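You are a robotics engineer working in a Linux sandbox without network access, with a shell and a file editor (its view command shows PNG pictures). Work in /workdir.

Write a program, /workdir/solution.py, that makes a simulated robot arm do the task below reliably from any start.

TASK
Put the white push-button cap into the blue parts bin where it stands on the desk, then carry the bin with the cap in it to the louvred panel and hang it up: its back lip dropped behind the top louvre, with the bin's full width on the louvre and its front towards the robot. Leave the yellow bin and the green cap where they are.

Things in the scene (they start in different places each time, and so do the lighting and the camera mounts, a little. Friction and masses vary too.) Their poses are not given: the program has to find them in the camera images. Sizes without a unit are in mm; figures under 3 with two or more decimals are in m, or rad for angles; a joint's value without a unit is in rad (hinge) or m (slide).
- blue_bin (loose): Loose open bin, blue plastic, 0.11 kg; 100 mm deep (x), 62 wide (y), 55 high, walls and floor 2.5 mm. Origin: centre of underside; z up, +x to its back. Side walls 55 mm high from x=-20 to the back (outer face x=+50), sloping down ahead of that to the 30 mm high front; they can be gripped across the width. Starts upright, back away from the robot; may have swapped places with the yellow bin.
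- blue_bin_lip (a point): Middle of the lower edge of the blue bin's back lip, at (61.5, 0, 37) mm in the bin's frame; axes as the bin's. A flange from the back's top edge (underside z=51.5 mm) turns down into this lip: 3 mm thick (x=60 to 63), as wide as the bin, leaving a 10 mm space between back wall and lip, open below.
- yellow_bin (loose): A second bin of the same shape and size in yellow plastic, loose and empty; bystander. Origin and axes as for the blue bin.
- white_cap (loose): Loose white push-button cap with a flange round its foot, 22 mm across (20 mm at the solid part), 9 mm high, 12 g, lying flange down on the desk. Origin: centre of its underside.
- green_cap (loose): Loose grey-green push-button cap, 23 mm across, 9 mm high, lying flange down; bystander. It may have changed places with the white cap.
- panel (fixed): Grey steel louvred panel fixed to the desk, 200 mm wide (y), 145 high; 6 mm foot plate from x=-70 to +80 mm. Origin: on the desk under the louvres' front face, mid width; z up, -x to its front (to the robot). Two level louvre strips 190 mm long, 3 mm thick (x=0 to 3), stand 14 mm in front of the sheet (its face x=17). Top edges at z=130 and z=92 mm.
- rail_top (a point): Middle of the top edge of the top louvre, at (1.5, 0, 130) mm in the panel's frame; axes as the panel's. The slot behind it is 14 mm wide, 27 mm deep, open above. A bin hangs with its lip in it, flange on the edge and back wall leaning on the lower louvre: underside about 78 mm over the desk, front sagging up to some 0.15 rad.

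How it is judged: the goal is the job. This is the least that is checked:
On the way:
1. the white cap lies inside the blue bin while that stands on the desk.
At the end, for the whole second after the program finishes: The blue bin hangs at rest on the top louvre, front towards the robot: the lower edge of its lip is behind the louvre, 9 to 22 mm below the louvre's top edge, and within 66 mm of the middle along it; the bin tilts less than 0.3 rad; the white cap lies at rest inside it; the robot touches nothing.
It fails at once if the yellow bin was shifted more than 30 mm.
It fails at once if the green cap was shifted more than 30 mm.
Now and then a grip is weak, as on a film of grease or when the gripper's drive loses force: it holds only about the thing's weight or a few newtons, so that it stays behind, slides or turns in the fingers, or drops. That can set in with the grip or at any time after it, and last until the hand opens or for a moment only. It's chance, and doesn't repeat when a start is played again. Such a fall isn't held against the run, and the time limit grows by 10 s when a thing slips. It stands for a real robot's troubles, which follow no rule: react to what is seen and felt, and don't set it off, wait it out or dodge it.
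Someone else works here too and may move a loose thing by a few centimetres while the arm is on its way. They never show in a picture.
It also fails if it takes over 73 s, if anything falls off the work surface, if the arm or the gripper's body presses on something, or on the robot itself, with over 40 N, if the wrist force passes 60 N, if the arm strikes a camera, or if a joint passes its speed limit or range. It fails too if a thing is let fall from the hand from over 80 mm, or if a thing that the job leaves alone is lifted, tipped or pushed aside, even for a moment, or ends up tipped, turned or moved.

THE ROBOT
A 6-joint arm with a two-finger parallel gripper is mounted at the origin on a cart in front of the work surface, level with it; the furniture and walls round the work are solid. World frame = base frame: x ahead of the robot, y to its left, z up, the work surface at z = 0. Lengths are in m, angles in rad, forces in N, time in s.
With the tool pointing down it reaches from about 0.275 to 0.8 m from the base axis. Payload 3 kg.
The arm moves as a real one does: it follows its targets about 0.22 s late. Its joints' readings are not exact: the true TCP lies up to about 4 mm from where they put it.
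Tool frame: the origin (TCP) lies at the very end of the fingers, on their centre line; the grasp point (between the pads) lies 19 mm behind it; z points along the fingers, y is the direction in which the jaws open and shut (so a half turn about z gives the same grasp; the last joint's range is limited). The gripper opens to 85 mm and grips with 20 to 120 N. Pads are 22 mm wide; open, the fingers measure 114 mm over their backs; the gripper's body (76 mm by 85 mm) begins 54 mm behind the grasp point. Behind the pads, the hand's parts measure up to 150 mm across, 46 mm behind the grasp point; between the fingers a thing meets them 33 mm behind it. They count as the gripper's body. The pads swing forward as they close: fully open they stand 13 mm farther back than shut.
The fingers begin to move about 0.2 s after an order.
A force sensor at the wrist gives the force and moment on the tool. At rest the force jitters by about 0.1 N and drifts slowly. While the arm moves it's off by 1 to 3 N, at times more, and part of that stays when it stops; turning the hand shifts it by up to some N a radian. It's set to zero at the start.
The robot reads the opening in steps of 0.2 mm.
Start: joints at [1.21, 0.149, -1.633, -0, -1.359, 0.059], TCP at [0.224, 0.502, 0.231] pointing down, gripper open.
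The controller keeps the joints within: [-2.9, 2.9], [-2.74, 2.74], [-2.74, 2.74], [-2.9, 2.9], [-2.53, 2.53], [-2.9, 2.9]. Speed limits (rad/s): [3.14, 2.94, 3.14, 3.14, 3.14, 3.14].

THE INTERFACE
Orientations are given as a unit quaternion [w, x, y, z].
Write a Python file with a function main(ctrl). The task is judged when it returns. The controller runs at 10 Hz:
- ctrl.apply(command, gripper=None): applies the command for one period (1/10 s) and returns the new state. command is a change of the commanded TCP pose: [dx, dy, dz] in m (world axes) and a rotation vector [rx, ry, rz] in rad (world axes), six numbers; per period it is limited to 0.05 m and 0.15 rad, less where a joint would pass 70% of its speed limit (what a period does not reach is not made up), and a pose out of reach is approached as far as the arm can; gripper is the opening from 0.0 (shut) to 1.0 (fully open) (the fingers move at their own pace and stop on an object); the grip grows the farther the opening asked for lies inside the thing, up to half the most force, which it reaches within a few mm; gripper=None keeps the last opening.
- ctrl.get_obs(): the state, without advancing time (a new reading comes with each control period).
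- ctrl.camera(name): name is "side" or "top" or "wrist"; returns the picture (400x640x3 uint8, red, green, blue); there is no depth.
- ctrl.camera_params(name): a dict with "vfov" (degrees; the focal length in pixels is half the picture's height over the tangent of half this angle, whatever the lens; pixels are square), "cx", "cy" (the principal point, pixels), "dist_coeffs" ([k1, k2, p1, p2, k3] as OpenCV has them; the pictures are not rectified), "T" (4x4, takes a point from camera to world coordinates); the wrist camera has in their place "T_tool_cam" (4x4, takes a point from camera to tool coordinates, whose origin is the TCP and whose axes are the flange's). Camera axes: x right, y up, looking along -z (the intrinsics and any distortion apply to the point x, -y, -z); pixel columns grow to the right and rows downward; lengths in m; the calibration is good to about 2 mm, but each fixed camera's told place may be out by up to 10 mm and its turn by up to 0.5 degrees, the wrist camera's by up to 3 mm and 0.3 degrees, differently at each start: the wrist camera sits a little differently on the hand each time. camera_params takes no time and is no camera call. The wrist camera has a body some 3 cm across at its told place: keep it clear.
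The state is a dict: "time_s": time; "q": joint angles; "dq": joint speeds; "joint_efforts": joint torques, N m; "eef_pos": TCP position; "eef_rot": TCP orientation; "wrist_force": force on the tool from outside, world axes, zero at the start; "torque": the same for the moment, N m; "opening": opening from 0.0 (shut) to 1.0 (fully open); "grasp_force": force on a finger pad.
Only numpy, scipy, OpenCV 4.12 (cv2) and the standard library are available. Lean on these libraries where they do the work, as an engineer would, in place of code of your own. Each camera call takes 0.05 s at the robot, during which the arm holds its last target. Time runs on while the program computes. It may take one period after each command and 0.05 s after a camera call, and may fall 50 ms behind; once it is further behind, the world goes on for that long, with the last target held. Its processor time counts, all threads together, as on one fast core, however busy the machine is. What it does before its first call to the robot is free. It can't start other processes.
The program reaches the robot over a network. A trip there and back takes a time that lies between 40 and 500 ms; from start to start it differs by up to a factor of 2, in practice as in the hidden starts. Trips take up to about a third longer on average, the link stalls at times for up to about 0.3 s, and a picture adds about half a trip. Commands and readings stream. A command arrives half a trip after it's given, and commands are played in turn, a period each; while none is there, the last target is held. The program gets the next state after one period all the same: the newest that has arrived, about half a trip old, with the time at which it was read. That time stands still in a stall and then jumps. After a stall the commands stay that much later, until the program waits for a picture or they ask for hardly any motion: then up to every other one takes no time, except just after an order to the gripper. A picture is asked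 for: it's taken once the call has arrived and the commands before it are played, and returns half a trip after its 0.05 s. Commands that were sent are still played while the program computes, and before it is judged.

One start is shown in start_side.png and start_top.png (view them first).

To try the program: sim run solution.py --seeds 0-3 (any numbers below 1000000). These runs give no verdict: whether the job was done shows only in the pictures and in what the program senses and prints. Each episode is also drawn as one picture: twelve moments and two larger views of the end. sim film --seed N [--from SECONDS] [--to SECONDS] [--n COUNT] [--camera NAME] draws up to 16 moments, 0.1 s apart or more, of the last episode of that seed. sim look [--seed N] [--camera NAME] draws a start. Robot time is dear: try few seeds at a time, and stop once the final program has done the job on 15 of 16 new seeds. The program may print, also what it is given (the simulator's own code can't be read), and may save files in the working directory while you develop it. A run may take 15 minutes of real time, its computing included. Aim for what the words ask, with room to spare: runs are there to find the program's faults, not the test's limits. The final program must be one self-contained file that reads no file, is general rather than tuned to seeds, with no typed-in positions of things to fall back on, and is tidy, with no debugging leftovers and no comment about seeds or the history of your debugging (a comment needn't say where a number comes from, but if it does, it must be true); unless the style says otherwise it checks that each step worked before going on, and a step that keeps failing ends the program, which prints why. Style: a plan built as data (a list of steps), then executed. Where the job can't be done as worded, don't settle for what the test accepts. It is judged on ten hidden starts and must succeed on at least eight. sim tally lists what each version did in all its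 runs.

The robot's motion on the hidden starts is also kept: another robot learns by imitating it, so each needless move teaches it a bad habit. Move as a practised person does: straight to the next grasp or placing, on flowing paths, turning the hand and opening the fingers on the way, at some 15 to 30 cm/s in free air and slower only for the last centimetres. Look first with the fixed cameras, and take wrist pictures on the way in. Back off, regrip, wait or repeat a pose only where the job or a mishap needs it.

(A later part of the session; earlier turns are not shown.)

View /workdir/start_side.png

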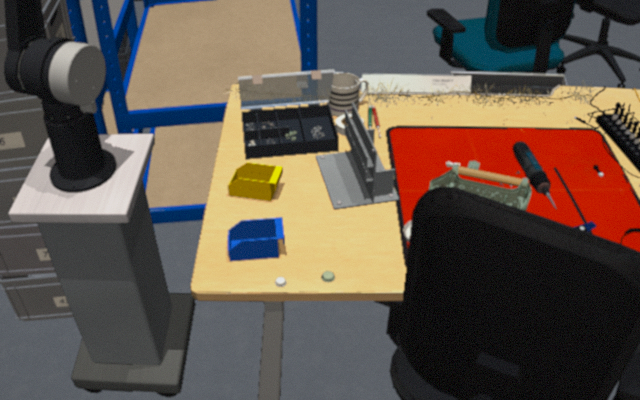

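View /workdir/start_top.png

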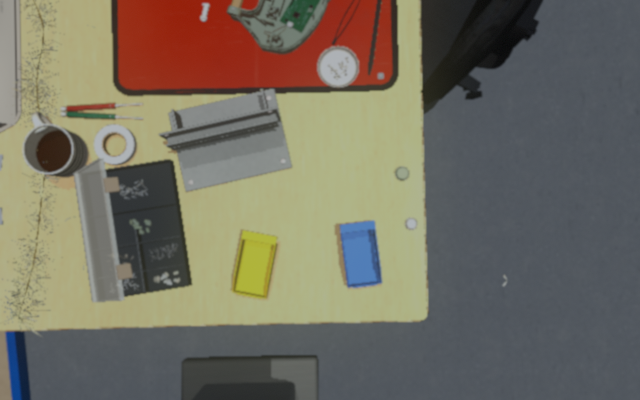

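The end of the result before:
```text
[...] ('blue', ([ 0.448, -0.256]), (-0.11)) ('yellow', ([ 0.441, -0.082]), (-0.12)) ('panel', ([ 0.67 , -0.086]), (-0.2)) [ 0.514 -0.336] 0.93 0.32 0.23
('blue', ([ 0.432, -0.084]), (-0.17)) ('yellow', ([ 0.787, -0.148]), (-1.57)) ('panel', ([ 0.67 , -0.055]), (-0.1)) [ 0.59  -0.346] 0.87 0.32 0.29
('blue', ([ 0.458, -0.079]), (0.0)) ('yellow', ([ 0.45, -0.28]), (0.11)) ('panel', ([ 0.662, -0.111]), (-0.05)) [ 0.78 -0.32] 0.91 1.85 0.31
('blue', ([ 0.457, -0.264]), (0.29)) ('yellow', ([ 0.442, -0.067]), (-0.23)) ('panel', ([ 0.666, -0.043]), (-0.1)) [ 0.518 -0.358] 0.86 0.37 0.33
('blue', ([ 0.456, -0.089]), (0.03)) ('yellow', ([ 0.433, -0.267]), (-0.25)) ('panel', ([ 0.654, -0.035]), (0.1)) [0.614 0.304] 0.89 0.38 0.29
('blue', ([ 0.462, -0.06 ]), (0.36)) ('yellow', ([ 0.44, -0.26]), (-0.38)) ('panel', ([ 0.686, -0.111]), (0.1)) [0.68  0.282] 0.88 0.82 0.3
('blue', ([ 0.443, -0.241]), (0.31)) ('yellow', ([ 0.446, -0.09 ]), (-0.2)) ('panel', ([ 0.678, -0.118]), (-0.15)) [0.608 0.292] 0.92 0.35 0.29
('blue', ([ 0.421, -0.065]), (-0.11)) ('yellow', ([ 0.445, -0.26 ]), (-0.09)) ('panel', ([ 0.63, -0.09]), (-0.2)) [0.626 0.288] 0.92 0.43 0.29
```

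```bash
cd /workdir; cat > c1_main.py <<'E'
import pickle,os
def main(ctrl):
    a=Arm(ctrl); im=a.pic('start','top'); p=ctrl.camera_params('top')
    global LO,HI
    HI=np.array([.76,.1]);o=coarse(View(im,p,p['T']))
    c=o['cap']; B=o['blue']; P=o['panel']; print(c)
    H=np.pi/2
    a.go(hand_down([.42,0,.23],H),grip=.5)
    a.go(hand_down([*c,.09],H)); a.pic('cap_m'); a.wait(5); a.pic('cap')
    a.go(hand_down([*c,.05],H)); a.wait(5); a.pic('cap2')
    a.go(hand_down([*c,.012],H),v=.1); a.wait(6)
    f0=a.obs['wrist_force'][2]
    z=.012
    while z>-.012 and a.obs['wrist_force'][2]-f0<12:
        z-=.0005; a.step(hand_down([*c,z],H))
    a.wait(6)
    for T,g,ob in a.log[-32:]: print('%.4f %.4f %.1f'%(T[2,3],ob['eef_pos'][2],ob['wrist_force'][2]-f0),end=' | ')
    a.go(hand_down([*c,z+.007],H)); a.wait(10,0.); print('open',a.obs['opening']*85,a.obs['grasp_force']); a.pic('held')
    a.go(hand_down([*c,.11],H)); 
    y=yaw_of(B)
    a.go(hand_down(apply(B,[-.008,0,.11]),y+H)); a.wait(4); a.pic('bin')
    a.go(hand_down(apply(B,[-.008,0,.07]),y+H)); a.wait(4); a.pic('bin2'); a.wait(6,.4)
    a.go(hand_down(apply(B,[.01,0,.09]),y),grip=1); a.wait(4); a.pic('bin3')
    a.go(hand_down(apply(P,[-.09,0,.17]),yaw_of(P))); a.wait(4); a.pic('pan1')
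    a.go(hand_down(apply(P,[-.05,0,.15]),yaw_of(P))); a.wait(4); a.pic('pan2'); a.pic('top2','top'); a.pic('side2','side')
    pickle.dump((a.log,a.pics,o),open('d/c1_%d.pkl'%os.getpid(),'wb'))
E
cat base.py c1_main.py > c1.py; sim run c1.py --seeds 0,4,11 || sim run c1.py --seeds 3-5
```

```text
seed 0: ran (26.77 s, 0.26 s of it while the program computed)
  peaks (forces smoothed over 0.04 s; joint_speed as a share of its limit): {'wrist_N': 49.47, 'joint_speed': 0.37}
  printed:
    [ 0.504 -0.348]
    0.0070 0.0095 -0.2 | 0.0065 0.0089 -0.1 | 0.0060 0.0085 0.0 | 0.0055 0.0079 -0.2 | 0.0050 0.0075 -0.1 | 0.0045 0.0069 -0.1 | 0.0040 0.0065 0.1 | 0.0035 0.0060 -0.1 | 0.0030 0.0055 -0.1 | 0.0025 0.0050 -0.2 | 0.0020 0.0045 -0.1 | 0.0015 0.0041 -0.3 | 0.0010 0.0036 -0.7 | 0.0005 0.0030 -0.4 | -0.0000 0.0025 -0.5 | -0.0005 0.0020 -0.2 | -0.0010 0.0015 0.2 | -0.0015 0.0010 -0.2 | -0.0020 0.0005 -0.3 | -0.0025 -0.0000 -0.2 | -0.0030 -0.0004 -0.4 | -0.0035 -0.0009 -0.2 | -0.0040 -0.0015 -0.1 | -0.0045 -0.0019 -0.2 | -0.0050 -0.0021 8.1 | -0.0055 -0.0021 12.8 | -0.0055 -0.0022 17.8 | -0.0055 -0.0022 25.5 | -0.0055 -0.0023 29.4 | -0.0055 -0.0022 30.6 | -0.0055 -0.0023 31.8 | -0.0055 -0.0023 32.0 | open 15.933021077283373 70.0617208427866
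seed 4: ran (26.08 s, 0.27 s of it while the program computed)
  peaks (forces smoothed over 0.04 s; joint_speed as a share of its limit): {'wrist_N': 47.88, 'joint_speed': 0.36}
  printed:
    [ 0.514 -0.336]
    0.0070 0.0091 0.0 | 0.0065 0.0087 -0.2 | 0.0060 0.0082 -0.1 | 0.0055 0.0077 -0.1 | 0.0050 0.0072 -0.4 | 0.0045 0.0067 -0.0 | 0.0040 0.0062 -0.2 | 0.0035 0.0057 -0.0 | 0.0030 0.0052 -0.2 | 0.0025 0.0047 -0.1 | 0.0020 0.0043 0.0 | 0.0015 0.0037 0.1 | 0.0010 0.0032 0.1 | 0.0005 0.0028 -0.1 | -0.0000 0.0023 -0.1 | -0.0005 0.0018 0.0 | -0.0010 0.0013 -0.1 | -0.0015 0.0007 -0.3 | -0.0020 0.0002 -0.2 | -0.0025 -0.0003 -0.0 | -0.0030 -0.0007 0.2 | -0.0035 -0.0013 -0.1 | -0.0040 -0.0018 0.0 | -0.0045 -0.0021 6.5 | -0.0050 -0.0021 11.1 | -0.0055 -0.0021 15.5 | -0.0055 -0.0022 22.2 | -0.0055 -0.0022 27.2 | -0.0055 -0.0022 30.0 | -0.0055 -0.0023 31.1 | -0.0055 -0.0023 31.3 | -0.0055 -0.0022 31.5 | open 15.702107728337234 69.07280181251735
seed 11: ran (26.76 s, 0.25 s of it while the program computed)
  peaks (forces smoothed over 0.04 s; joint_speed as a share of its limit): {'wrist_N': 47.6, 'joint_speed': 0.36}
  printed:
    [ 0.498 -0.372]
    0.0070 0.0091 0.3 | 0.0065 0.0086 0.4 | 0.0060 0.0082 0.4 | 0.0055 0.0076 0.2 | 0.0050 0.0072 -0.0 | 0.0045 0.0067 -0.2 | 0.0040 0.0063 0.0 | 0.0035 0.0057 -0.2 | 0.0030 0.0052 -0.0 | 0.0025 0.0047 -0.0 | 0.0020 0.0042 0.2 | 0.0015 0.0037 -0.0 | 0.0010 0.0032 -0.0 | 0.0005 0.0027 0.3 | -0.0000 0.0022 -0.1 | -0.0005 0.0017 -0.2 | -0.0010 0.0012 -0.1 | -0.0015 0.0007 0.2 | -0.0020 0.0002 0.0 | -0.0025 -0.0003 0.1 | -0.0030 -0.0008 0.4 | -0.0035 -0.0013 0.1 | -0.0040 -0.0018 0.1 | -0.0045 -0.0021 7.9 | -0.0050 -0.0021 11.5 | -0.0055 -0.0021 16.2 | -0.0055 -0.0022 22.4 | -0.0055 -0.0022 27.6 | -0.0055 -0.0022 29.5 | -0.0055 -0.0023 30.5 | -0.0055 -0.0023 30.8 | -0.0055 -0.0022 30.9 | open 15.702107728337234 65.6796699338156
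seed 0 drawn, picture: /workdir/pics/film_15_0.png
seed 4 drawn, picture: /workdir/pics/film_15_4.png
seed 11 drawn, picture: /workdir/pics/film_15_11.png
3 run
```

```bash
cd /workdir; cat > v1.py <<'E'
import pickle,glob,cv2,numpy as np,os
np.set_printoptions(precision=4,suppress=True,linewidth=200)
fs=sorted(glob.glob('d/c1_*.pkl'))
for k,f in enumerate(fs):
    log,pics,o=pickle.load(open(f,'rb'))
    im=[p['im'][:,:,::-1] for p in pics[2:]]
    im=im[:8]+[im[9]]
    cv2.imwrite('v%d.png'%k,np.vstack([np.hstack(im[i:i+3]) for i in (0,3,6)]))
    if k==0:
        for i,(T,g,ob) in enumerate(log):
            if i<70 and i%3==0 or 108<i<150: print(i,round(ob['time_s'],2),T[:3,3],g,ob['eef_pos'],ob['wrist_force'].round(1),round(ob['opening']*85,1),round(ob['grasp_force'],1))
        print([(p['tag'],p['i'],p['obs']['time_s']) for p in pics])
E
python3 v1.py
```

View /workdir/v0.png

View /workdir/v1.png

View /workdir/pics/film_15_11.png

```text
0 0.52 [0.2247 0.5003 0.2308] 0.5 [0.2241 0.502  0.2308] [ 0.1 -0.1 -0. ] 85.0 0.0
3 0.8 [0.2342 0.476  0.2307] 0.5 [0.224  0.5021 0.2313] [-0.3  0.3 -0.6] 80.6 0.0
6 1.09 [0.2528 0.4284 0.2307] 0.5 [0.2306 0.4837 0.232 ] [-0.4  0.3 -0.1] 42.7 0.0
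9 1.42 [0.2779 0.3641 0.2306] 0.5 [0.2484 0.4407 0.2317] [-0.7  0.5 -1.1] 42.5 0.0
12 1.7 [0.3069 0.2898 0.2304] 0.5 [0.2703 0.3862 0.2317] [-0.3  0.4 -0.2] 42.5 0.0
15 2.0 [0.3372 0.2122 0.2303] 0.5 [0.2997 0.3171 0.2317] [-0.   0.1  0.2] 42.5 0.0
18 2.3 [0.3662 0.1379 0.2302] 0.5 [0.3299 0.2404 0.2317] [-0.3  1.4  0.9] 42.5 0.0
21 2.61 [0.3913 0.0736 0.2301] 0.5 [0.3604 0.1626 0.2316] [-0.6 -0.4 -0.5] 42.5 0.0
24 2.92 [0.4098 0.026  0.23  ] 0.5 [0.384  0.0919 0.231 ] [ 0.8 -0.1 -0.6] 42.5 0.0
27 3.21 [0.4193 0.0017 0.23  ] 0.5 [0.401  0.0399 0.2306] [-0.7 -0.8  0. ] 42.5 0.0
30 3.49 [ 0.4224 -0.0097  0.2261] None [0.4128 0.0091 0.2306] [-0.4  0.4 -0.5] 42.5 0.0
33 3.8 [ 0.4331 -0.0544  0.2081] None [ 0.4205 -0.0045  0.2285] [-0.2  0.1  0.5] 42.5 0.0
36 4.11 [ 0.4496 -0.1225  0.1807] None [ 0.4302 -0.0399  0.2145] [0.2 0.1 0.6] 42.5 0.0
39 4.42 [ 0.4683 -0.2     0.1495] None [ 0.4459 -0.1026  0.1896] [-1.8  0.7  0.3] 42.5 0.0
42 4.71 [ 0.4859 -0.2728  0.1202] None [ 0.4637 -0.1754  0.1607] [-0.9 -1.   0.5] 42.5 0.0
45 5.01 [ 0.4989 -0.3269  0.0985] None [ 0.4814 -0.2503  0.1307] [ 0.8 -0.8  0.1] 42.5 0.0
48 5.31 [ 0.504 -0.348  0.09 ] None [ 0.4951 -0.311   0.1058] [ 0.2 -1.3 -1.2] 42.5 0.0
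51 5.94 [ 0.504 -0.348  0.09 ] None [ 0.5039 -0.3475  0.091 ] [-0.2  0.2 -0.1] 42.5 0.0
54 6.54 [ 0.504 -0.348  0.087] None [ 0.5042 -0.3476  0.0905] [-0.3  0.2 -0.1] 42.5 0.0
57 6.85 [ 0.504  -0.348   0.0604] None [ 0.505  -0.3481  0.0891] [0.  0.1 0.5] 42.5 0.0
60 7.15 [ 0.504 -0.348  0.05 ] None [ 0.5065 -0.349   0.0695] [0.1 0.7 1.1] 42.5 0.0
63 7.42 [ 0.504 -0.348  0.05 ] None [ 0.5043 -0.3477  0.0525] [-0.7  0.2 -0.2] 42.5 0.0
66 8.02 [ 0.504  -0.348   0.0401] None [ 0.5042 -0.3477  0.0506] [-0.1  0.1  0. ] 42.5 0.0
69 8.33 [ 0.504  -0.348   0.0148] None [ 0.5045 -0.3478  0.0441] [-0.2 -1.   0.9] 42.5 0.0
109 12.32 [ 0.504  -0.348  -0.0045] None [ 0.504  -0.348  -0.0019] [-0.5  0.3 -0. ] 42.5 0.0
110 12.43 [ 0.504 -0.348 -0.005] None [ 0.504  -0.348  -0.0021] [-1.2  1.1  8.2] 42.5 4.1
111 12.53 [ 0.504  -0.348  -0.0055] None [ 0.504  -0.348  -0.0021] [-1.4  1.4 13. ] 42.5 6.5
112 12.62 [ 0.504  -0.348  -0.0055] None [ 0.504  -0.348  -0.0022] [-1.8  2.  18. ] 42.5 8.9
113 12.74 [ 0.504  -0.348  -0.0055] None [ 0.504  -0.348  -0.0022] [-3.8  3.8 25.6] 42.5 12.7
114 12.83 [ 0.504  -0.348  -0.0055] None [ 0.504  -0.348  -0.0023] [-4.   4.2 29.6] 42.5 14.7
115 12.91 [ 0.504  -0.348  -0.0055] None [ 0.504  -0.348  -0.0022] [-4.1  4.2 30.8] 42.5 15.4
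116 13.04 [ 0.504  -0.348  -0.0055] None [ 0.504  -0.348  -0.0023] [-4.1  4.4 31.9] 42.5 15.9
117 13.13 [ 0.504  -0.348  -0.0055] None [ 0.504  -0.348  -0.0023] [-4.2  4.4 32.2] 42.5 16.0
118 13.24 [ 0.504 -0.348 -0.005] None [ 0.504  -0.348  -0.0023] [-4.7  4.8 32.6] 42.5 16.3
119 13.34 [ 0.504  -0.348  -0.0037] None [ 0.504  -0.348  -0.0023] [-5.9  5.7 33.5] 42.5 16.7
120 13.43 [ 0.504 -0.348 -0.002] None [ 0.5041 -0.348  -0.0022] [-6.   5.7 33.6] 42.5 16.7
121 13.53 [ 0.504  -0.348  -0.0003] None [ 0.5041 -0.348  -0.0023] [-5.9  5.7 33.5] 42.5 16.7
122 13.63 [ 0.504 -0.348  0.001] None [ 0.5041 -0.348  -0.0022] [-5.9  5.7 33.6] 42.5 16.7
123 13.74 [ 0.504  -0.348   0.0015] None [ 0.5041 -0.348  -0.0022] [-5.9  5.6 33.5] 42.5 16.7
124 13.84 [ 0.504  -0.348   0.0015] 0.0 [ 0.5041 -0.348  -0.0023] [-5.9  5.6 33.5] 42.5 16.7
125 13.93 [ 0.504  -0.348   0.0015] 0.0 [ 0.5041 -0.348  -0.0023] [-5.9  5.7 33.6] 42.5 16.7
126 14.03 [ 0.504  -0.348   0.0015] 0.0 [ 0.504  -0.348  -0.0023] [-3.2  3.7 31.4] 42.5 15.6
127 14.14 [ 0.504  -0.348   0.0015] 0.0 [ 0.5042 -0.3482 -0.002 ] [ 1.3  3.5 43.3] 40.2 21.6
128 14.22 [ 0.504  -0.348   0.0015] 0.0 [ 0.5044 -0.3482 -0.0007] [-2.6  3.  50.1] 28.4 25.6
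129 14.33 [ 0.504  -0.348   0.0015] 0.0 [ 0.5045 -0.3483 -0.    ] [ 1.9  8.6 44.3] 15.9 71.6
130 14.43 [ 0.504  -0.348   0.0015] 0.0 [ 0.5045 -0.3483  0.    ] [ 0.8  5.6 41.5] 15.9 70.0
131 14.54 [ 0.504  -0.348   0.0015] 0.0 [ 0.5045 -0.3483 -0.    ] [ 1.   5.8 41.6] 15.9 70.1
132 14.64 [ 0.504  -0.348   0.0015] 0.0 [ 0.5045 -0.3483  0.    ] [ 0.9  5.8 41.5] 15.9 70.1
133 14.74 [ 0.504  -0.348   0.0015] 0.0 [ 0.5045 -0.3483  0.    ] [ 1.   5.9 41.4] 15.9 70.1
134 15.15 [ 0.504  -0.348   0.0095] None [ 0.5045 -0.3482 -0.    ] [ 0.8  5.9 41.5] 15.9 70.1
135 15.24 [ 0.504  -0.348   0.0296] None [ 0.5045 -0.3482 -0.    ] [ 1.   5.9 41.5] 15.9 70.1
136 15.32 [ 0.504  -0.348   0.0558] None [ 0.5045 -0.3482  0.    ] [ 1.1  5.4 36.2] 15.9 67.8
137 15.45 [ 0.504  -0.348   0.0819] None [ 0.5028 -0.3473  0.002 ] [ 0.   0.7 -1. ] 15.5 58.6
138 15.55 [ 0.504 -0.348  0.102] None [ 0.4996 -0.3453  0.0132] [-1.  -0.6 -2. ] 15.5 58.6
139 15.62 [ 0.504 -0.348  0.11 ] None [ 0.4991 -0.345   0.0267] [ 1.4 -0.1 -0.1] 15.5 58.6
140 15.75 [ 0.5006 -0.3425  0.11  ] None [ 0.5009 -0.3461  0.0588] [ 1.2 -0.5 -0.1] 15.5 58.6
141 15.84 [ 0.4919 -0.3282  0.11  ] None [ 0.5015 -0.3465  0.0785] [0.4 0.8 0.3] 15.5 58.6
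142 15.94 [ 0.4801 -0.3088  0.11  ] None [ 0.5016 -0.3466  0.0938] [0.  0.2 0.2] 15.5 58.6
143 16.06 [ 0.4671 -0.2875  0.11  ] None [ 0.5009 -0.3461  0.1058] [ 1.  -1.2  0.8] 15.5 58.6
144 16.16 [ 0.4552 -0.2681  0.11  ] None [ 0.4947 -0.3384  0.1099] [ 0.1 -0.9  0.3] 15.5 58.6
145 16.26 [ 0.4466 -0.2538  0.11  ] None [ 0.484  -0.3232  0.1103] [-0.  -0.9 -1. ] 15.5 58.6
146 16.35 [ 0.4432 -0.2483  0.11  ] None [ 0.4746 -0.3074  0.1107] [ 0.1 -1.2 -0.3] 15.5 58.6
147 16.4 [ 0.4432 -0.2483  0.11  ] None [ 0.4692 -0.2981  0.111 ] [-1.9 -1.1  0.7] 15.5 58.6
148 16.55 [ 0.4432 -0.2483  0.11  ] None [ 0.4537 -0.2723  0.1117] [-1.4  0.6 -0.5] 15.5 58.6
149 16.66 [ 0.4432 -0.2483  0.11  ] None [ 0.4465 -0.2602  0.1121] [-1.2  0.6  0.2] 15.5 58.6
[('start', 0, 0.1917), ('cap_m', 49, 5.625), ('cap', 54, 6.4417), ('cap2', 65, 7.8333), ('held', 134, 15.05), ('bin', 151, 17.0583), ('bin2', 161, 18.375), ('bin3', 191, 21.675), ('pan1', 206, 23.4833), ('pan2', 216, 24.7917), ('top2', 216, 25.0583), ('side2', 216, 25.3417)]
```

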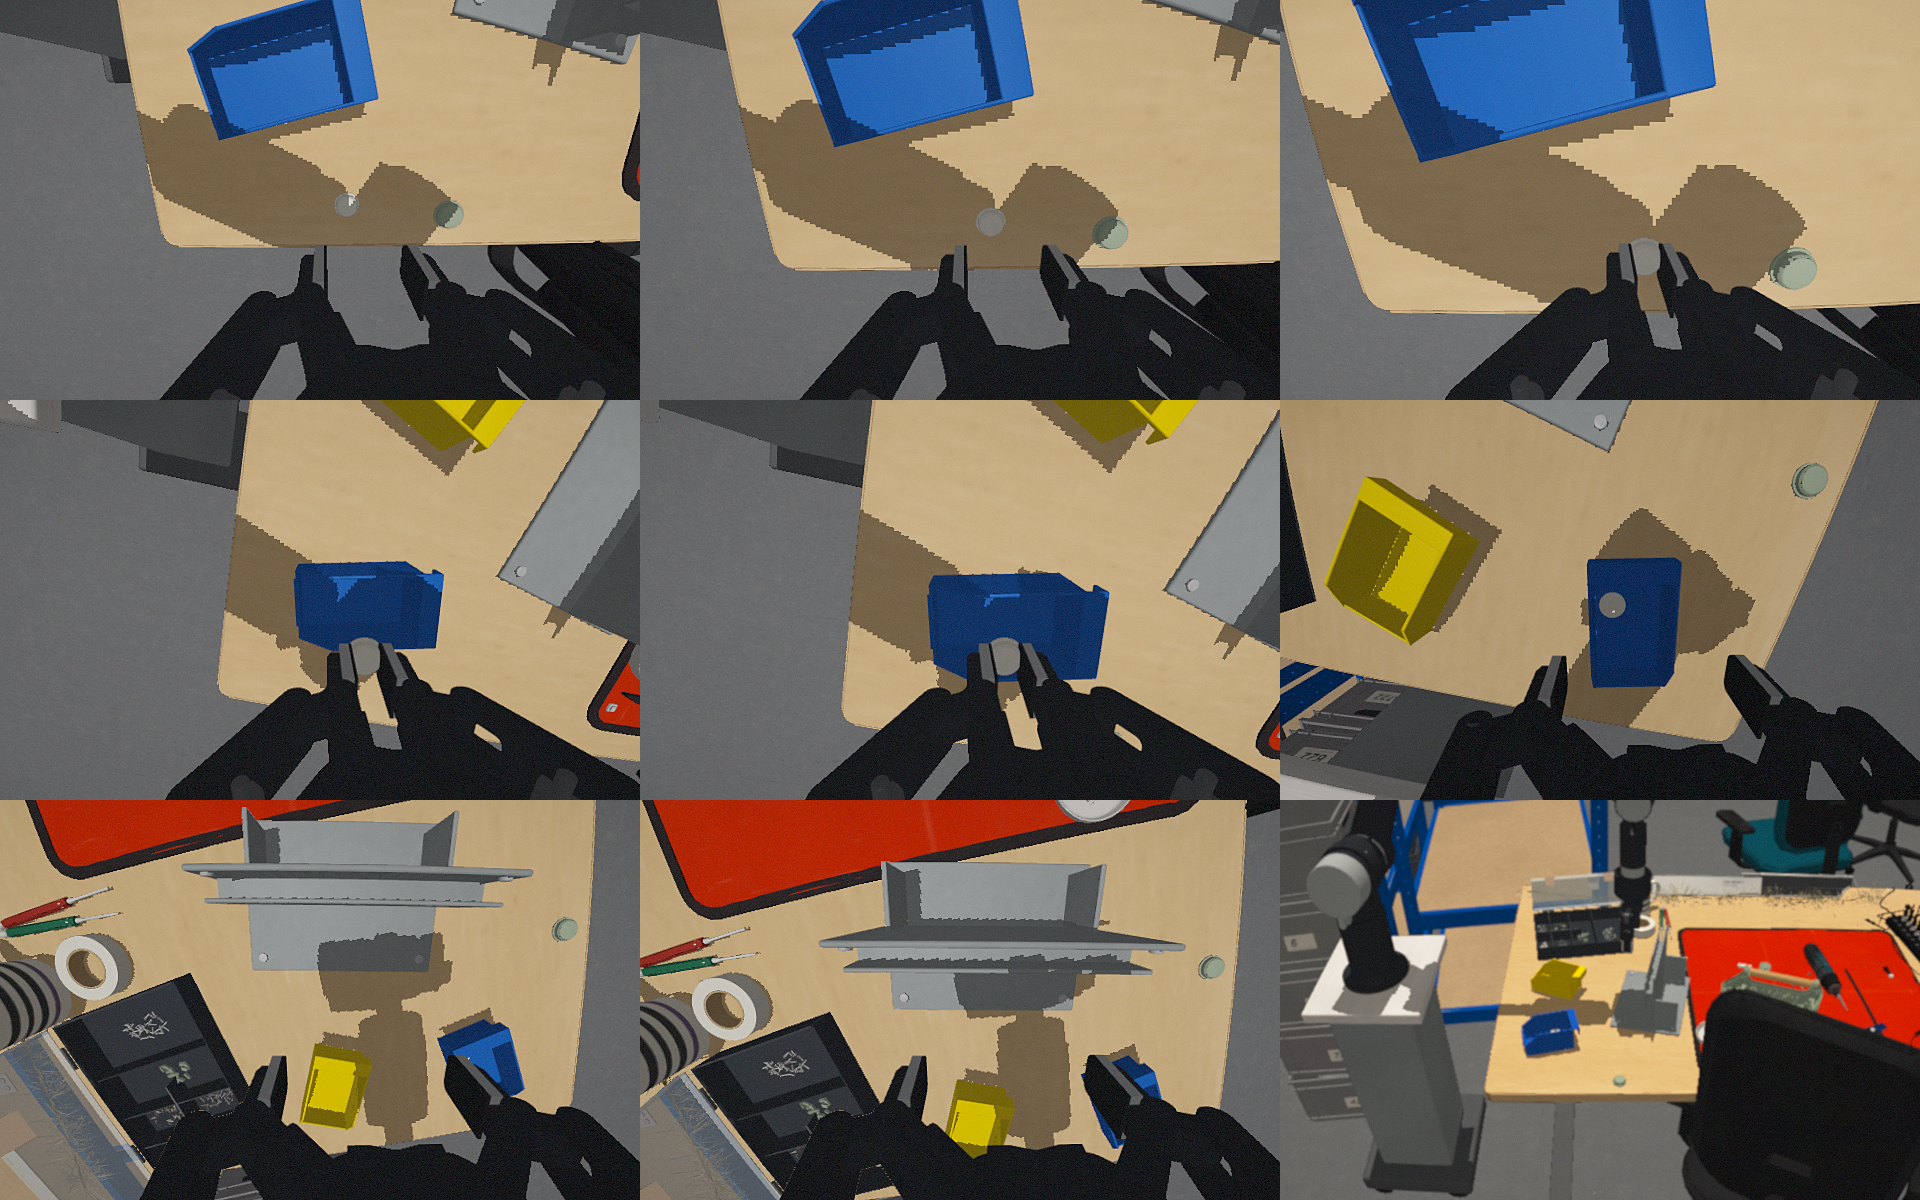

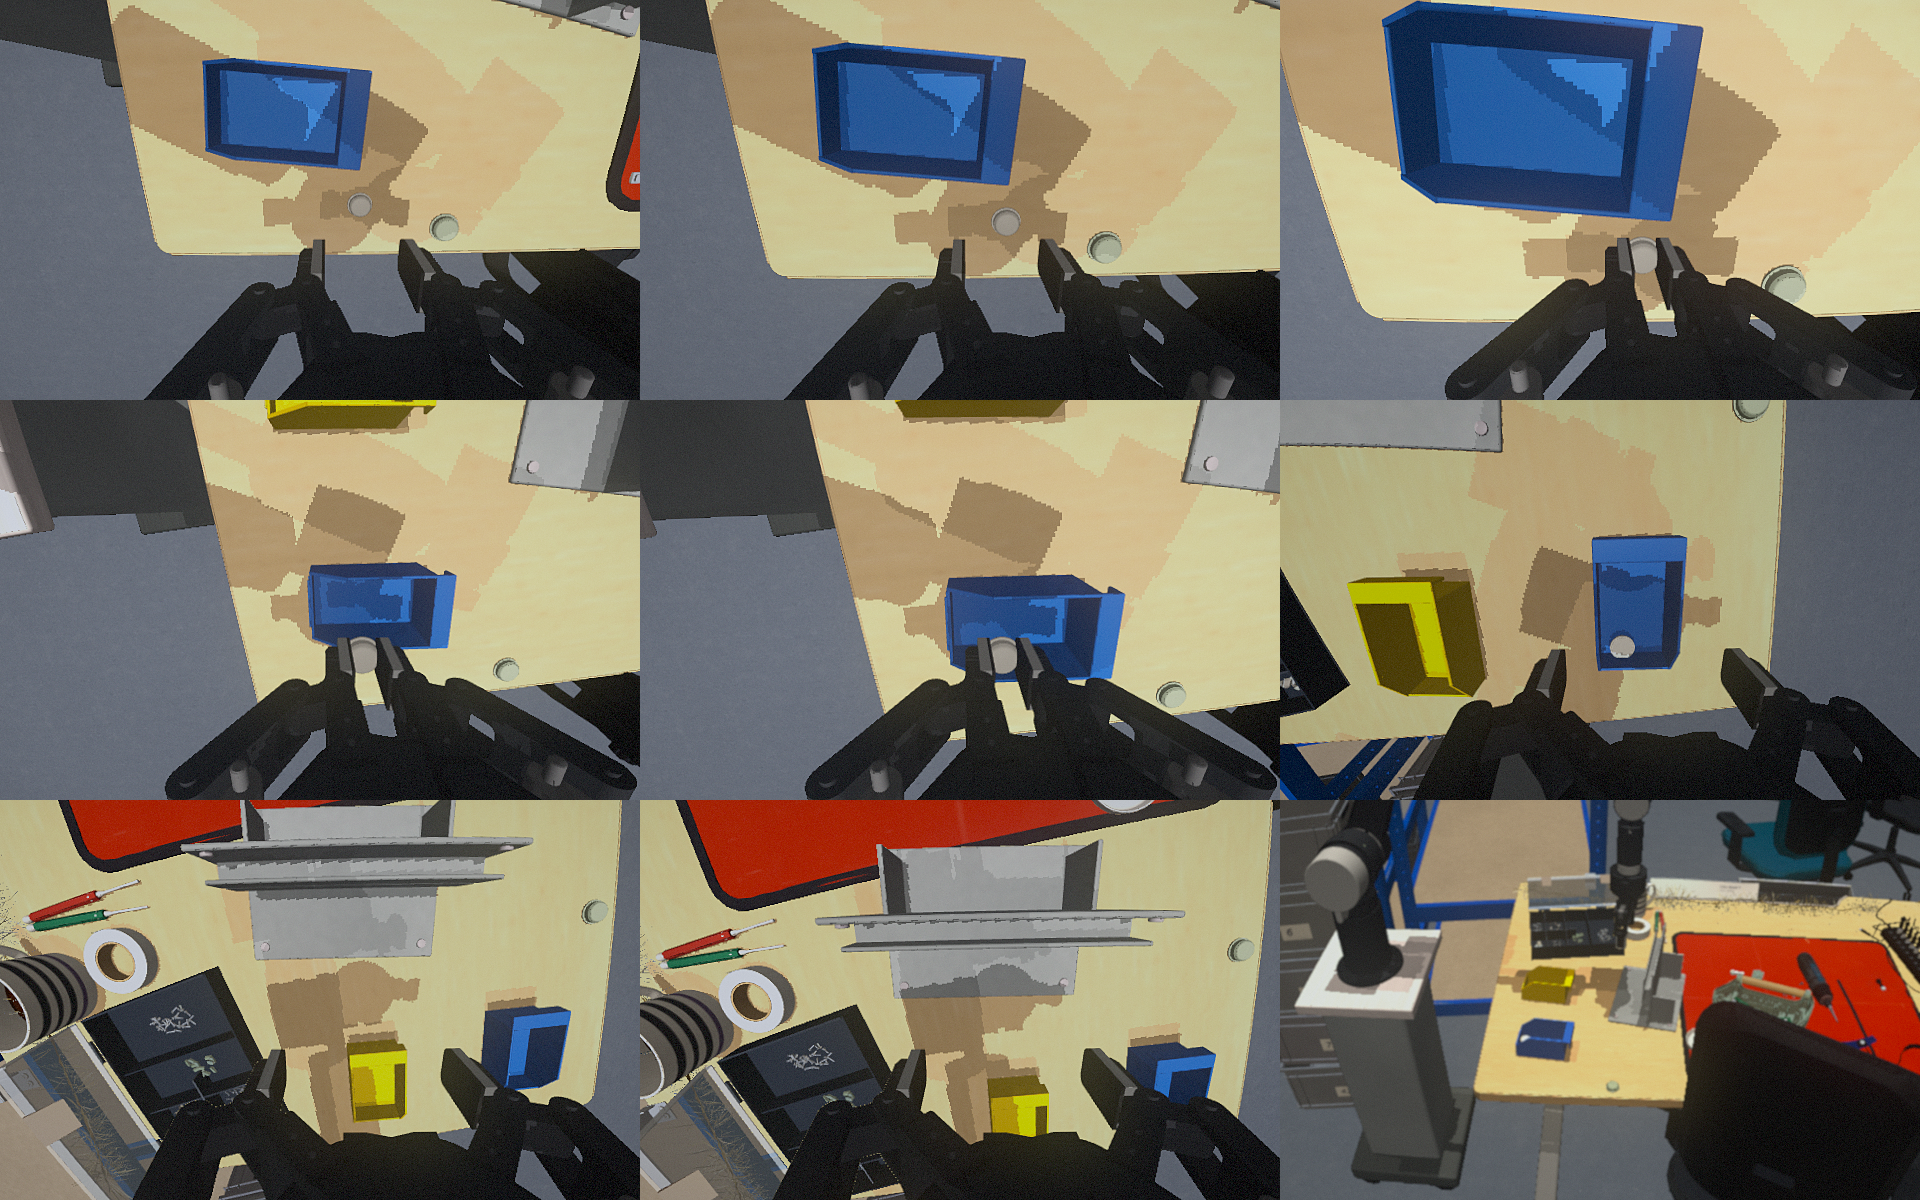

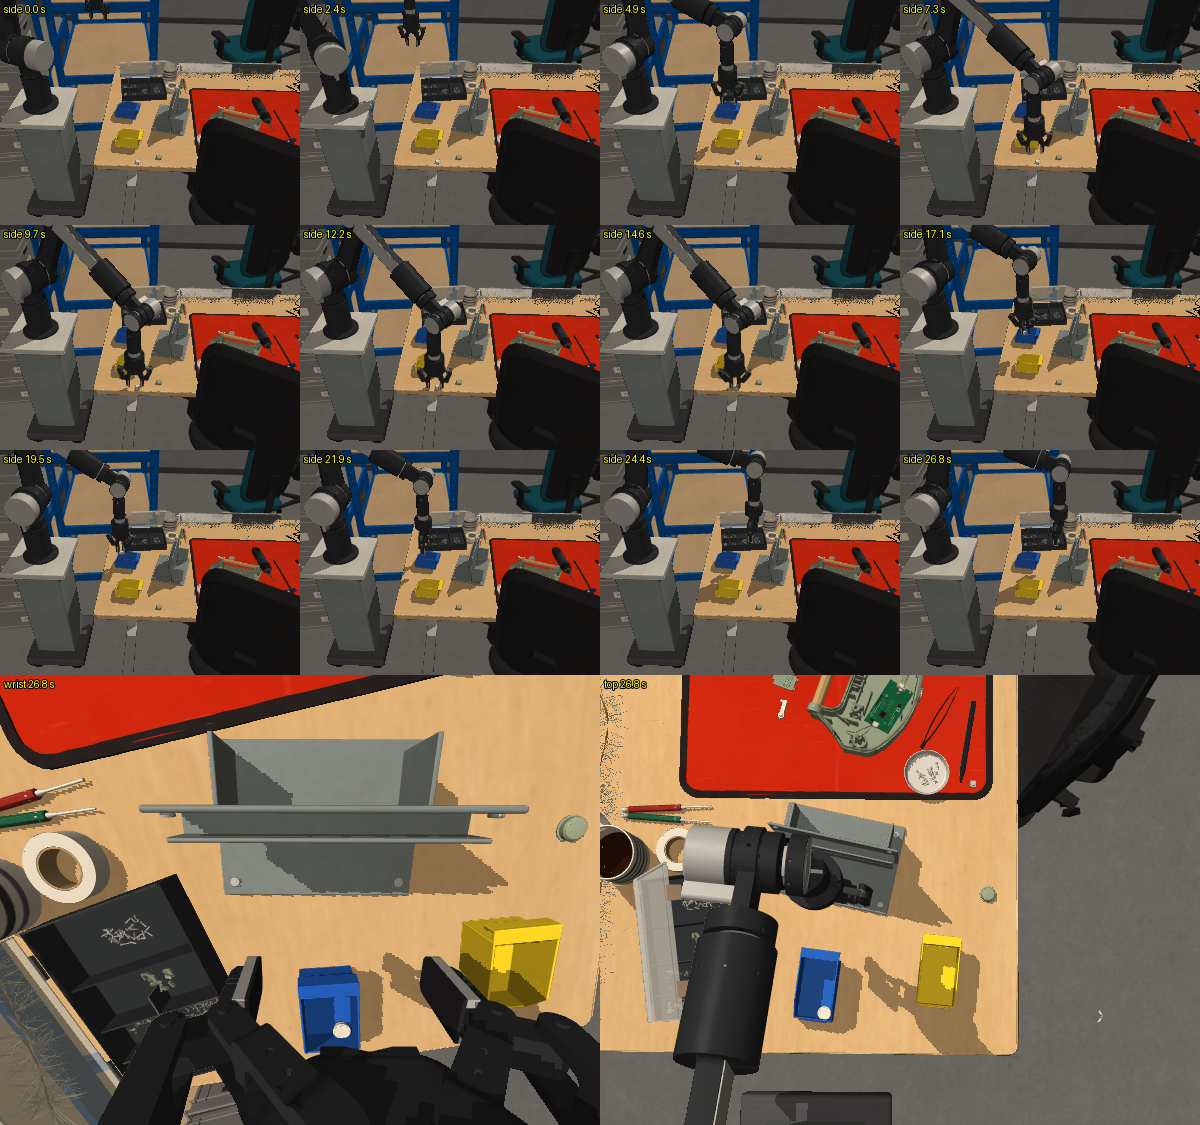

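```bash
cd /workdir; cat > v2.py <<'E'
import pickle,glob,cv2,numpy as np,os
np.set_printoptions(precision=4,suppress=True,linewidth=200)
fs=sorted(glob.glob('d/c1_*.pkl'))
for k,f in enumerate(fs):
    log,pics,o=pickle.load(open(f,'rb'))
    if k<2:
        for i,(T,g,ob) in enumerate(log):
            if 104<i<140: print(i,round(ob['time_s'],2),T[2,3].round(4),g,ob['eef_pos'],ob['wrist_force'].round(1),round(ob['opening']*85,1),ob['joint_efforts'].round(1)[1:5], ob['q'][1:5])
    for p in pics: print(p['tag'],(p['obs']['eef_pos']-p['cmd'][:3,3])*1000)
E
python3 v2.py
```

```text
105 11.94 -0.0025 None [ 0.504 -0.348 -0.   ] [ 0.   0.1 -0.1] 42.5 [-11.2   5.9  -0.2   2.3] [ 0.5484 -1.6255  0.0002 -0.9683]
106 12.03 -0.003 None [ 0.504  -0.348  -0.0004] [-0.3 -0.2 -0.2] 42.5 [-11.3   6.    0.    2.3] [ 0.549  -1.6256  0.0002 -0.9675]
107 12.12 -0.0035 None [ 0.504  -0.348  -0.0009] [-0.1 -0.1 -0. ] 42.5 [-11.3   5.9   0.3   2.3] [ 0.5497 -1.6257  0.0002 -0.9667]
108 12.23 -0.004 None [ 0.504  -0.348  -0.0015] [-0.3  0.2  0. ] 42.5 [-11.3   5.9   0.6   2.3] [ 0.5506 -1.6258  0.0002 -0.9658]
109 12.32 -0.0045 None [ 0.504  -0.348  -0.0019] [-0.5  0.3 -0. ] 42.5 [-11.3   6.    0.9   2.2] [ 0.5513 -1.6258  0.0002 -0.965 ]
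110 12.43 -0.005 None [ 0.504  -0.348  -0.0021] [-1.2  1.1  8.2] 42.5 [-7.2  5.6  1.1  2.8] [ 0.5516 -1.6258  0.0001 -0.9648]
111 12.53 -0.0055 None [ 0.504  -0.348  -0.0021] [-1.4  1.4 13. ] 42.5 [-4.9  5.4  1.1  3.2] [ 0.5516 -1.6258  0.0001 -0.9648]
112 12.62 -0.0055 None [ 0.504  -0.348  -0.0022] [-1.8  2.  18. ] 42.5 [-2.2  5.2  1.2  3.6] [ 0.5517 -1.6257  0.0001 -0.9648]
113 12.74 -0.0055 None [ 0.504  -0.348  -0.0022] [-3.8  3.8 25.6] 42.5 [1.4 5.  1.1 4.2] [ 0.5518 -1.6257  0.0001 -0.9648]
114 12.83 -0.0055 None [ 0.504  -0.348  -0.0023] [-4.   4.2 29.6] 42.5 [3.3 4.9 1.1 4.5] [ 0.5519 -1.6256  0.0001 -0.9648]
115 12.91 -0.0055 None [ 0.504  -0.348  -0.0022] [-4.1  4.2 30.8] 42.5 [4.2 4.8 1.2 4.8] [ 0.5519 -1.6256  0.0001 -0.9648]
116 13.04 -0.0055 None [ 0.504  -0.348  -0.0023] [-4.1  4.4 31.9] 42.5 [4.7 4.7 1.1 4.8] [ 0.552  -1.6256  0.0001 -0.9648]
117 13.13 -0.0055 None [ 0.504  -0.348  -0.0023] [-4.2  4.4 32.2] 42.5 [4.9 4.7 1.2 4.9] [ 0.552  -1.6256  0.0001 -0.9648]
118 13.24 -0.005 None [ 0.504  -0.348  -0.0023] [-4.7  4.8 32.6] 42.5 [5.  4.7 1.2 4.7] [ 0.5519 -1.6256  0.     -0.9647]
119 13.34 -0.0037 None [ 0.504  -0.348  -0.0023] [-5.9  5.7 33.5] 42.5 [5.  4.7 1.2 4.8] [ 0.5519 -1.6256  0.0001 -0.9647]
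120 13.43 -0.002 None [ 0.5041 -0.348  -0.0022] [-6.   5.7 33.6] 42.5 [4.  4.7 1.2 4.6] [ 0.5519 -1.6256  0.0001 -0.9647]
121 13.53 -0.0003 None [ 0.5041 -0.348  -0.0023] [-5.9  5.7 33.5] 42.5 [-0.1  5.   1.1  4.3] [ 0.5519 -1.6256  0.0001 -0.9647]
122 13.63 0.001 None [ 0.5041 -0.348  -0.0022] [-5.9  5.7 33.6] 42.5 [-7.9  5.4  1.2  3.5] [ 0.5519 -1.6256  0.0001 -0.9647]
123 13.74 0.0015 None [ 0.5041 -0.348  -0.0022] [-5.9  5.6 33.5] 42.5 [-19.    6.    1.1   2.1] [ 0.5519 -1.6256  0.0001 -0.9647]
124 13.84 0.0015 0.0 [ 0.5041 -0.348  -0.0023] [-5.9  5.6 33.5] 42.5 [-29.3   6.7   1.1   0.6] [ 0.5519 -1.6256  0.0001 -0.9647]
125 13.93 0.0015 0.0 [ 0.5041 -0.348  -0.0023] [-5.9  5.7 33.6] 42.5 [-36.5   7.2   1.2  -0.5] [ 0.5519 -1.6256  0.0001 -0.9646]
126 14.03 0.0015 0.0 [ 0.504  -0.348  -0.0023] [-3.2  3.7 31.4] 42.5 [-40.9   7.5   1.2  -1.1] [ 0.552  -1.6255  0.0001 -0.9649]
127 14.14 0.0015 0.0 [ 0.5042 -0.3482 -0.002 ] [ 1.3  3.5 43.3] 40.2 [-39.    7.6   1.1  -1.4] [ 0.5517 -1.6252  0.0001 -0.9649]
128 14.22 0.0015 0.0 [ 0.5044 -0.3482 -0.0007] [-2.6  3.  50.1] 28.4 [-27.9   7.5   1.1  -1. ] [ 0.5497 -1.6253 -0.     -0.966 ]
129 14.33 0.0015 0.0 [ 0.5045 -0.3483 -0.    ] [ 1.9  8.6 44.3] 15.9 [-26.2   7.5   1.2  -0.5] [ 0.5485 -1.6252  0.0002 -0.9669]
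130 14.43 0.0015 0.0 [ 0.5045 -0.3483  0.    ] [ 0.8  5.6 41.5] 15.9 [-28.5   7.4   1.1  -0.6] [ 0.5485 -1.6252  0.0001 -0.9669]
131 14.54 0.0015 0.0 [ 0.5045 -0.3483 -0.    ] [ 1.   5.8 41.6] 15.9 [-28.5   7.4   1.1  -0.5] [ 0.5485 -1.6252  0.0001 -0.9669]
132 14.64 0.0015 0.0 [ 0.5045 -0.3483  0.    ] [ 0.9  5.8 41.5] 15.9 [-28.5   7.4   1.1  -0.6] [ 0.5485 -1.6252  0.0001 -0.9669]
133 14.74 0.0015 0.0 [ 0.5045 -0.3483  0.    ] [ 1.   5.9 41.4] 15.9 [-28.5   7.4   1.1  -0.6] [ 0.5485 -1.6252  0.0001 -0.9669]
134 15.15 0.0095 None [ 0.5045 -0.3482 -0.    ] [ 0.8  5.9 41.5] 15.9 [-28.5   7.4   1.2  -0.6] [ 0.5485 -1.6253  0.0002 -0.9669]
135 15.24 0.0296 None [ 0.5045 -0.3482 -0.    ] [ 1.   5.9 41.5] 15.9 [-28.5   7.4   1.2  -0.5] [ 0.5485 -1.6253  0.0001 -0.9669]
136 15.32 0.0558 None [ 0.5045 -0.3482  0.    ] [ 1.1  5.4 36.2] 15.9 [-39.4   8.5   1.1  -1.8] [ 0.5484 -1.6253  0.0002 -0.9669]
137 15.45 0.0819 None [ 0.5028 -0.3473  0.002 ] [ 0.   0.7 -1. ] 15.5 [-83.1  16.1   1.2  -3.8] [ 0.5448 -1.6258  0.0002 -0.9753]
138 15.55 0.102 None [ 0.4996 -0.3453  0.0132] [-1.  -0.6 -2. ] 15.5 [-85.4  34.6   1.5  -3.3] [ 0.5265 -1.6257  0.0002 -1.003 ]
139 15.62 0.11 None [ 0.4991 -0.345   0.0267] [ 1.4 -0.1 -0.1] 15.5 [-70.3  34.1   1.4  -3. ] [ 0.5066 -1.6227  0.0002 -1.027 ]
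start [-0.0192  0.005  -0.0203]
cap_m [-1.6256  4.4759  2.036 ]
cap [0.1986 0.4169 0.5387]
cap2 [0.2971 0.2926 0.7532]
held [ 0.4594 -0.2517 -1.4973]
bin [ 0.0493 -0.7386  0.5177]
bin2 [0.2857 0.3558 0.8298]
bin3 [-0.1045  0.5889 -0.0428]
pan1 [-0.4081 -0.2366  0.248 ]
pan2 [-0.0734  0.6269  0.777 ]
top2 [0.0449 0.2041 0.5849]
side2 [0.0683 0.1765 0.5276]
105 11.87 -0.0025 None [ 0.514  -0.336  -0.0003] [ 0.4 -0.1  0.2] 42.5 [-11.4   6.   -0.5   2.3] [ 0.5523 -1.6203  0.0002 -0.9695]
106 11.95 -0.003 None [ 0.514  -0.336  -0.0007] [ 0.3 -0.   0.4] 42.5 [-11.4   5.9  -0.2   2.2] [ 0.553  -1.6204  0.0002 -0.9688]
107 12.07 -0.0035 None [ 0.514  -0.336  -0.0013] [0.4 0.2 0.1] 42.5 [-11.4   6.    0.1   2.3] [ 0.5538 -1.6205  0.0002 -0.9678]
108 12.16 -0.004 None [ 0.514  -0.336  -0.0018] [0.4 0.2 0.2] 42.5 [-11.4   5.9   0.4   2.2] [ 0.5545 -1.6205  0.0002 -0.967 ]
109 12.25 -0.0045 None [ 0.514  -0.336  -0.0021] [-0.2  1.   6.7] 42.5 [-9.8  5.7  0.7  2.6] [ 0.5551 -1.6205  0.0002 -0.9665]
110 12.37 -0.005 None [ 0.514  -0.336  -0.0021] [-0.4  1.1 11.3] 42.5 [-5.8  5.5  0.8  3.1] [ 0.5552 -1.6205  0.0002 -0.9665]
111 12.45 -0.0055 None [ 0.514  -0.336  -0.0021] [-0.7  1.5 15.7] 42.5 [-3.3  5.3  0.7  3.5] [ 0.5552 -1.6204  0.0001 -0.9665]
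112 12.56 -0.0055 None [ 0.514  -0.336  -0.0022] [-3.   3.4 22.4] 42.5 [-0.2  5.1  0.8  3.9] [ 0.5553 -1.6204  0.0001 -0.9664]
113 12.65 -0.0055 None [ 0.514  -0.336  -0.0022] [-3.1  3.9 27.4] 42.5 [2.2 4.9 0.7 4.3] [ 0.5554 -1.6204  0.0001 -0.9664]
114 12.75 -0.0055 None [ 0.5141 -0.3361 -0.0022] [-3.4  4.1 30.2] 42.5 [3.7 4.9 0.7 4.6] [ 0.5555 -1.6203  0.0001 -0.9665]
115 12.87 -0.0055 None [ 0.514  -0.336  -0.0023] [-3.3  4.1 31.3] 42.5 [4.4 4.8 0.7 4.8] [ 0.5555 -1.6203  0.0001 -0.9665]
116 12.96 -0.0055 None [ 0.514  -0.336  -0.0023] [-3.4  4.2 31.5] 42.5 [4.6 4.8 0.8 4.9] [ 0.5555 -1.6203  0.0001 -0.9665]
117 13.06 -0.0055 None [ 0.5141 -0.336  -0.0022] [-3.5  4.2 31.7] 42.5 [4.6 4.8 0.7 4.9] [ 0.5555 -1.6203  0.0001 -0.9665]
118 13.16 -0.005 None [ 0.5141 -0.336  -0.0022] [-5.1  5.5 33.1] 42.5 [4.7 4.8 0.8 4.7] [ 0.5555 -1.6203  0.0001 -0.9664]
119 13.26 -0.0037 None [ 0.514  -0.336  -0.0023] [-5.2  5.5 33.1] 42.5 [4.4 4.7 0.8 4.8] [ 0.5555 -1.6204  0.0001 -0.9664]
120 13.37 -0.002 None [ 0.514  -0.336  -0.0023] [-5.2  5.6 33.2] 42.5 [1.5 4.9 0.8 4.4] [ 0.5555 -1.6204  0.0001 -0.9664]
121 13.46 -0.0003 None [ 0.5141 -0.336  -0.0023] [-5.2  5.5 33.1] 42.5 [-4.5  5.2  0.7  3.8] [ 0.5555 -1.6204  0.0001 -0.9664]
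122 13.56 0.001 None [ 0.5141 -0.336  -0.0022] [-5.1  5.5 33.2] 42.5 [-13.8   5.8   0.7   2.7] [ 0.5555 -1.6203  0.0001 -0.9663]
123 13.66 0.0015 None [ 0.5141 -0.336  -0.0023] [-5.2  5.3 33.3] 42.5 [-24.5   6.4   0.7   1.3] [ 0.5555 -1.6204  0.0001 -0.9664]
124 13.76 0.0015 0.0 [ 0.5141 -0.3361 -0.0022] [-5.1  5.4 33.2] 42.5 [-33.8   7.    0.7  -0.1] [ 0.5555 -1.6203  0.0001 -0.9664]
125 13.86 0.0015 0.0 [ 0.5141 -0.336  -0.0022] [-2.2  3.3 30.9] 42.5 [-39.7   7.4   0.7  -0.9] [ 0.5555 -1.6203  0.0001 -0.9665]
126 13.97 0.0015 0.0 [ 0.514  -0.336  -0.0022] [-2.1  3.4 31. ] 42.5 [-42.4   7.7   0.8  -1.4] [ 0.5555 -1.6203  0.0001 -0.9665]
127 14.07 0.0015 0.0 [ 0.5145 -0.3363 -0.001 ] [ 6.9  7.  37.7] 32.1 [-28.3   7.3   0.7  -1.2] [ 0.5538 -1.6199  0.0001 -0.9673]
128 14.15 0.0015 0.0 [ 0.5147 -0.3363 -0.0003] [ 0.8 -0.8 47. ] 19.6 [-29.    6.6   0.8  -0.9] [ 0.5525 -1.6199 -0.     -0.9677]
129 14.26 0.0015 0.0 [ 0.5144 -0.3364  0.    ] [-2.6 -3.3 41.1] 15.7 [-28.9   7.3   0.7  -0.5] [ 0.5521 -1.6199 -0.0001 -0.9687]
130 14.35 0.0015 0.0 [ 0.5144 -0.3365  0.    ] [-2.3 -2.7 41.2] 15.7 [-29.    7.3   0.8  -0.4] [ 0.5521 -1.6199 -0.0001 -0.9687]
131 14.47 0.0015 0.0 [ 0.5144 -0.3364  0.    ] [-2.4 -2.7 41.2] 15.7 [-29.1   7.3   0.8  -0.5] [ 0.5521 -1.6199 -0.0001 -0.9687]
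132 14.56 0.0015 0.0 [ 0.5144 -0.3364  0.    ] [-2.3 -2.7 41.2] 15.7 [-29.    7.3   0.8  -0.5] [ 0.5521 -1.6199 -0.0001 -0.9687]
133 14.66 0.0015 0.0 [ 0.5144 -0.3364  0.    ] [-2.4 -2.8 41.2] 15.7 [-29.    7.3   0.7  -0.5] [ 0.5521 -1.6199 -0.0001 -0.9687]
134 14.97 0.0095 None [ 0.5144 -0.3364 -0.    ] [-2.4 -2.8 41.2] 15.7 [-29.1   7.3   0.8  -0.5] [ 0.5521 -1.6199 -0.0001 -0.9687]
135 15.09 0.0296 None [ 0.5143 -0.3365  0.    ] [-2.3 -3.  40.2] 15.7 [-37.5   8.    0.7  -1.3] [ 0.5521 -1.62   -0.0001 -0.9687]
136 15.18 0.0558 None [ 0.514  -0.336   0.0004] [ 0.1  0.7 -1.8] 15.5 [-67.6  11.5   0.8  -3.8] [ 0.5511 -1.6205  0.0002 -0.9703]
137 15.28 0.0819 None [ 0.5112 -0.3345  0.0062] [ 0.2 -1.  -1.1] 15.5 [-89.3  24.2   0.9  -3.7] [ 0.5416 -1.6205  0.0002 -0.9887]
138 15.38 0.102 None [ 0.5089 -0.3331  0.0213] [ 0.8 -0.3 -1.1] 15.5 [-74.2  35.    1.   -2.9] [ 0.518  -1.6191  0.0002 -1.0194]
139 15.47 0.11 None [ 0.5101 -0.3338  0.0447] [-0.2  0.4 -0.2] 15.5 [-62.6  30.9   1.   -3.1] [ 0.4864 -1.6096  0.0002 -1.0573]
start [-0.0023 -0.006  -0.0043]
cap_m [-1.806   5.9095  2.9297]
cap [0.2074 0.4498 0.5947]
cap2 [0.298  0.2987 0.7671]
held [ 0.3623 -0.4524 -1.4971]
bin [ 0.1329 -0.9375  0.6071]
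bin2 [0.3374 0.3096 0.9427]
bin3 [-0.038   0.6727 -0.0384]
pan1 [-0.1926 -0.0443  0.3945]
pan2 [-0.1715  0.1901  0.9015]
top2 [ 0.0141 -0.0581  0.7147]
side2 [ 0.0876 -0.0672  0.6304]
start [-0.0074 -0.0001  0.017 ]
cap_m [-1.3984  5.0101  2.2582]
cap [0.2464 0.4773 0.6045]
cap2 [0.3215 0.2851 0.824 ]
held [ 0.0971 -0.3521 -1.4947]
bin [ 0.1539 -0.5913  0.7196]
bin2 [0.2597 0.2995 0.8892]
bin3 [-0.0817  0.9393  0.1211]
pan1 [-0.5331  0.1122  0.2105]
pan2 [-0.1591  0.3946  0.8409]
top2 [0.0296 0.2234 0.7031]
side2 [0.0795 0.2087 0.6097]
```

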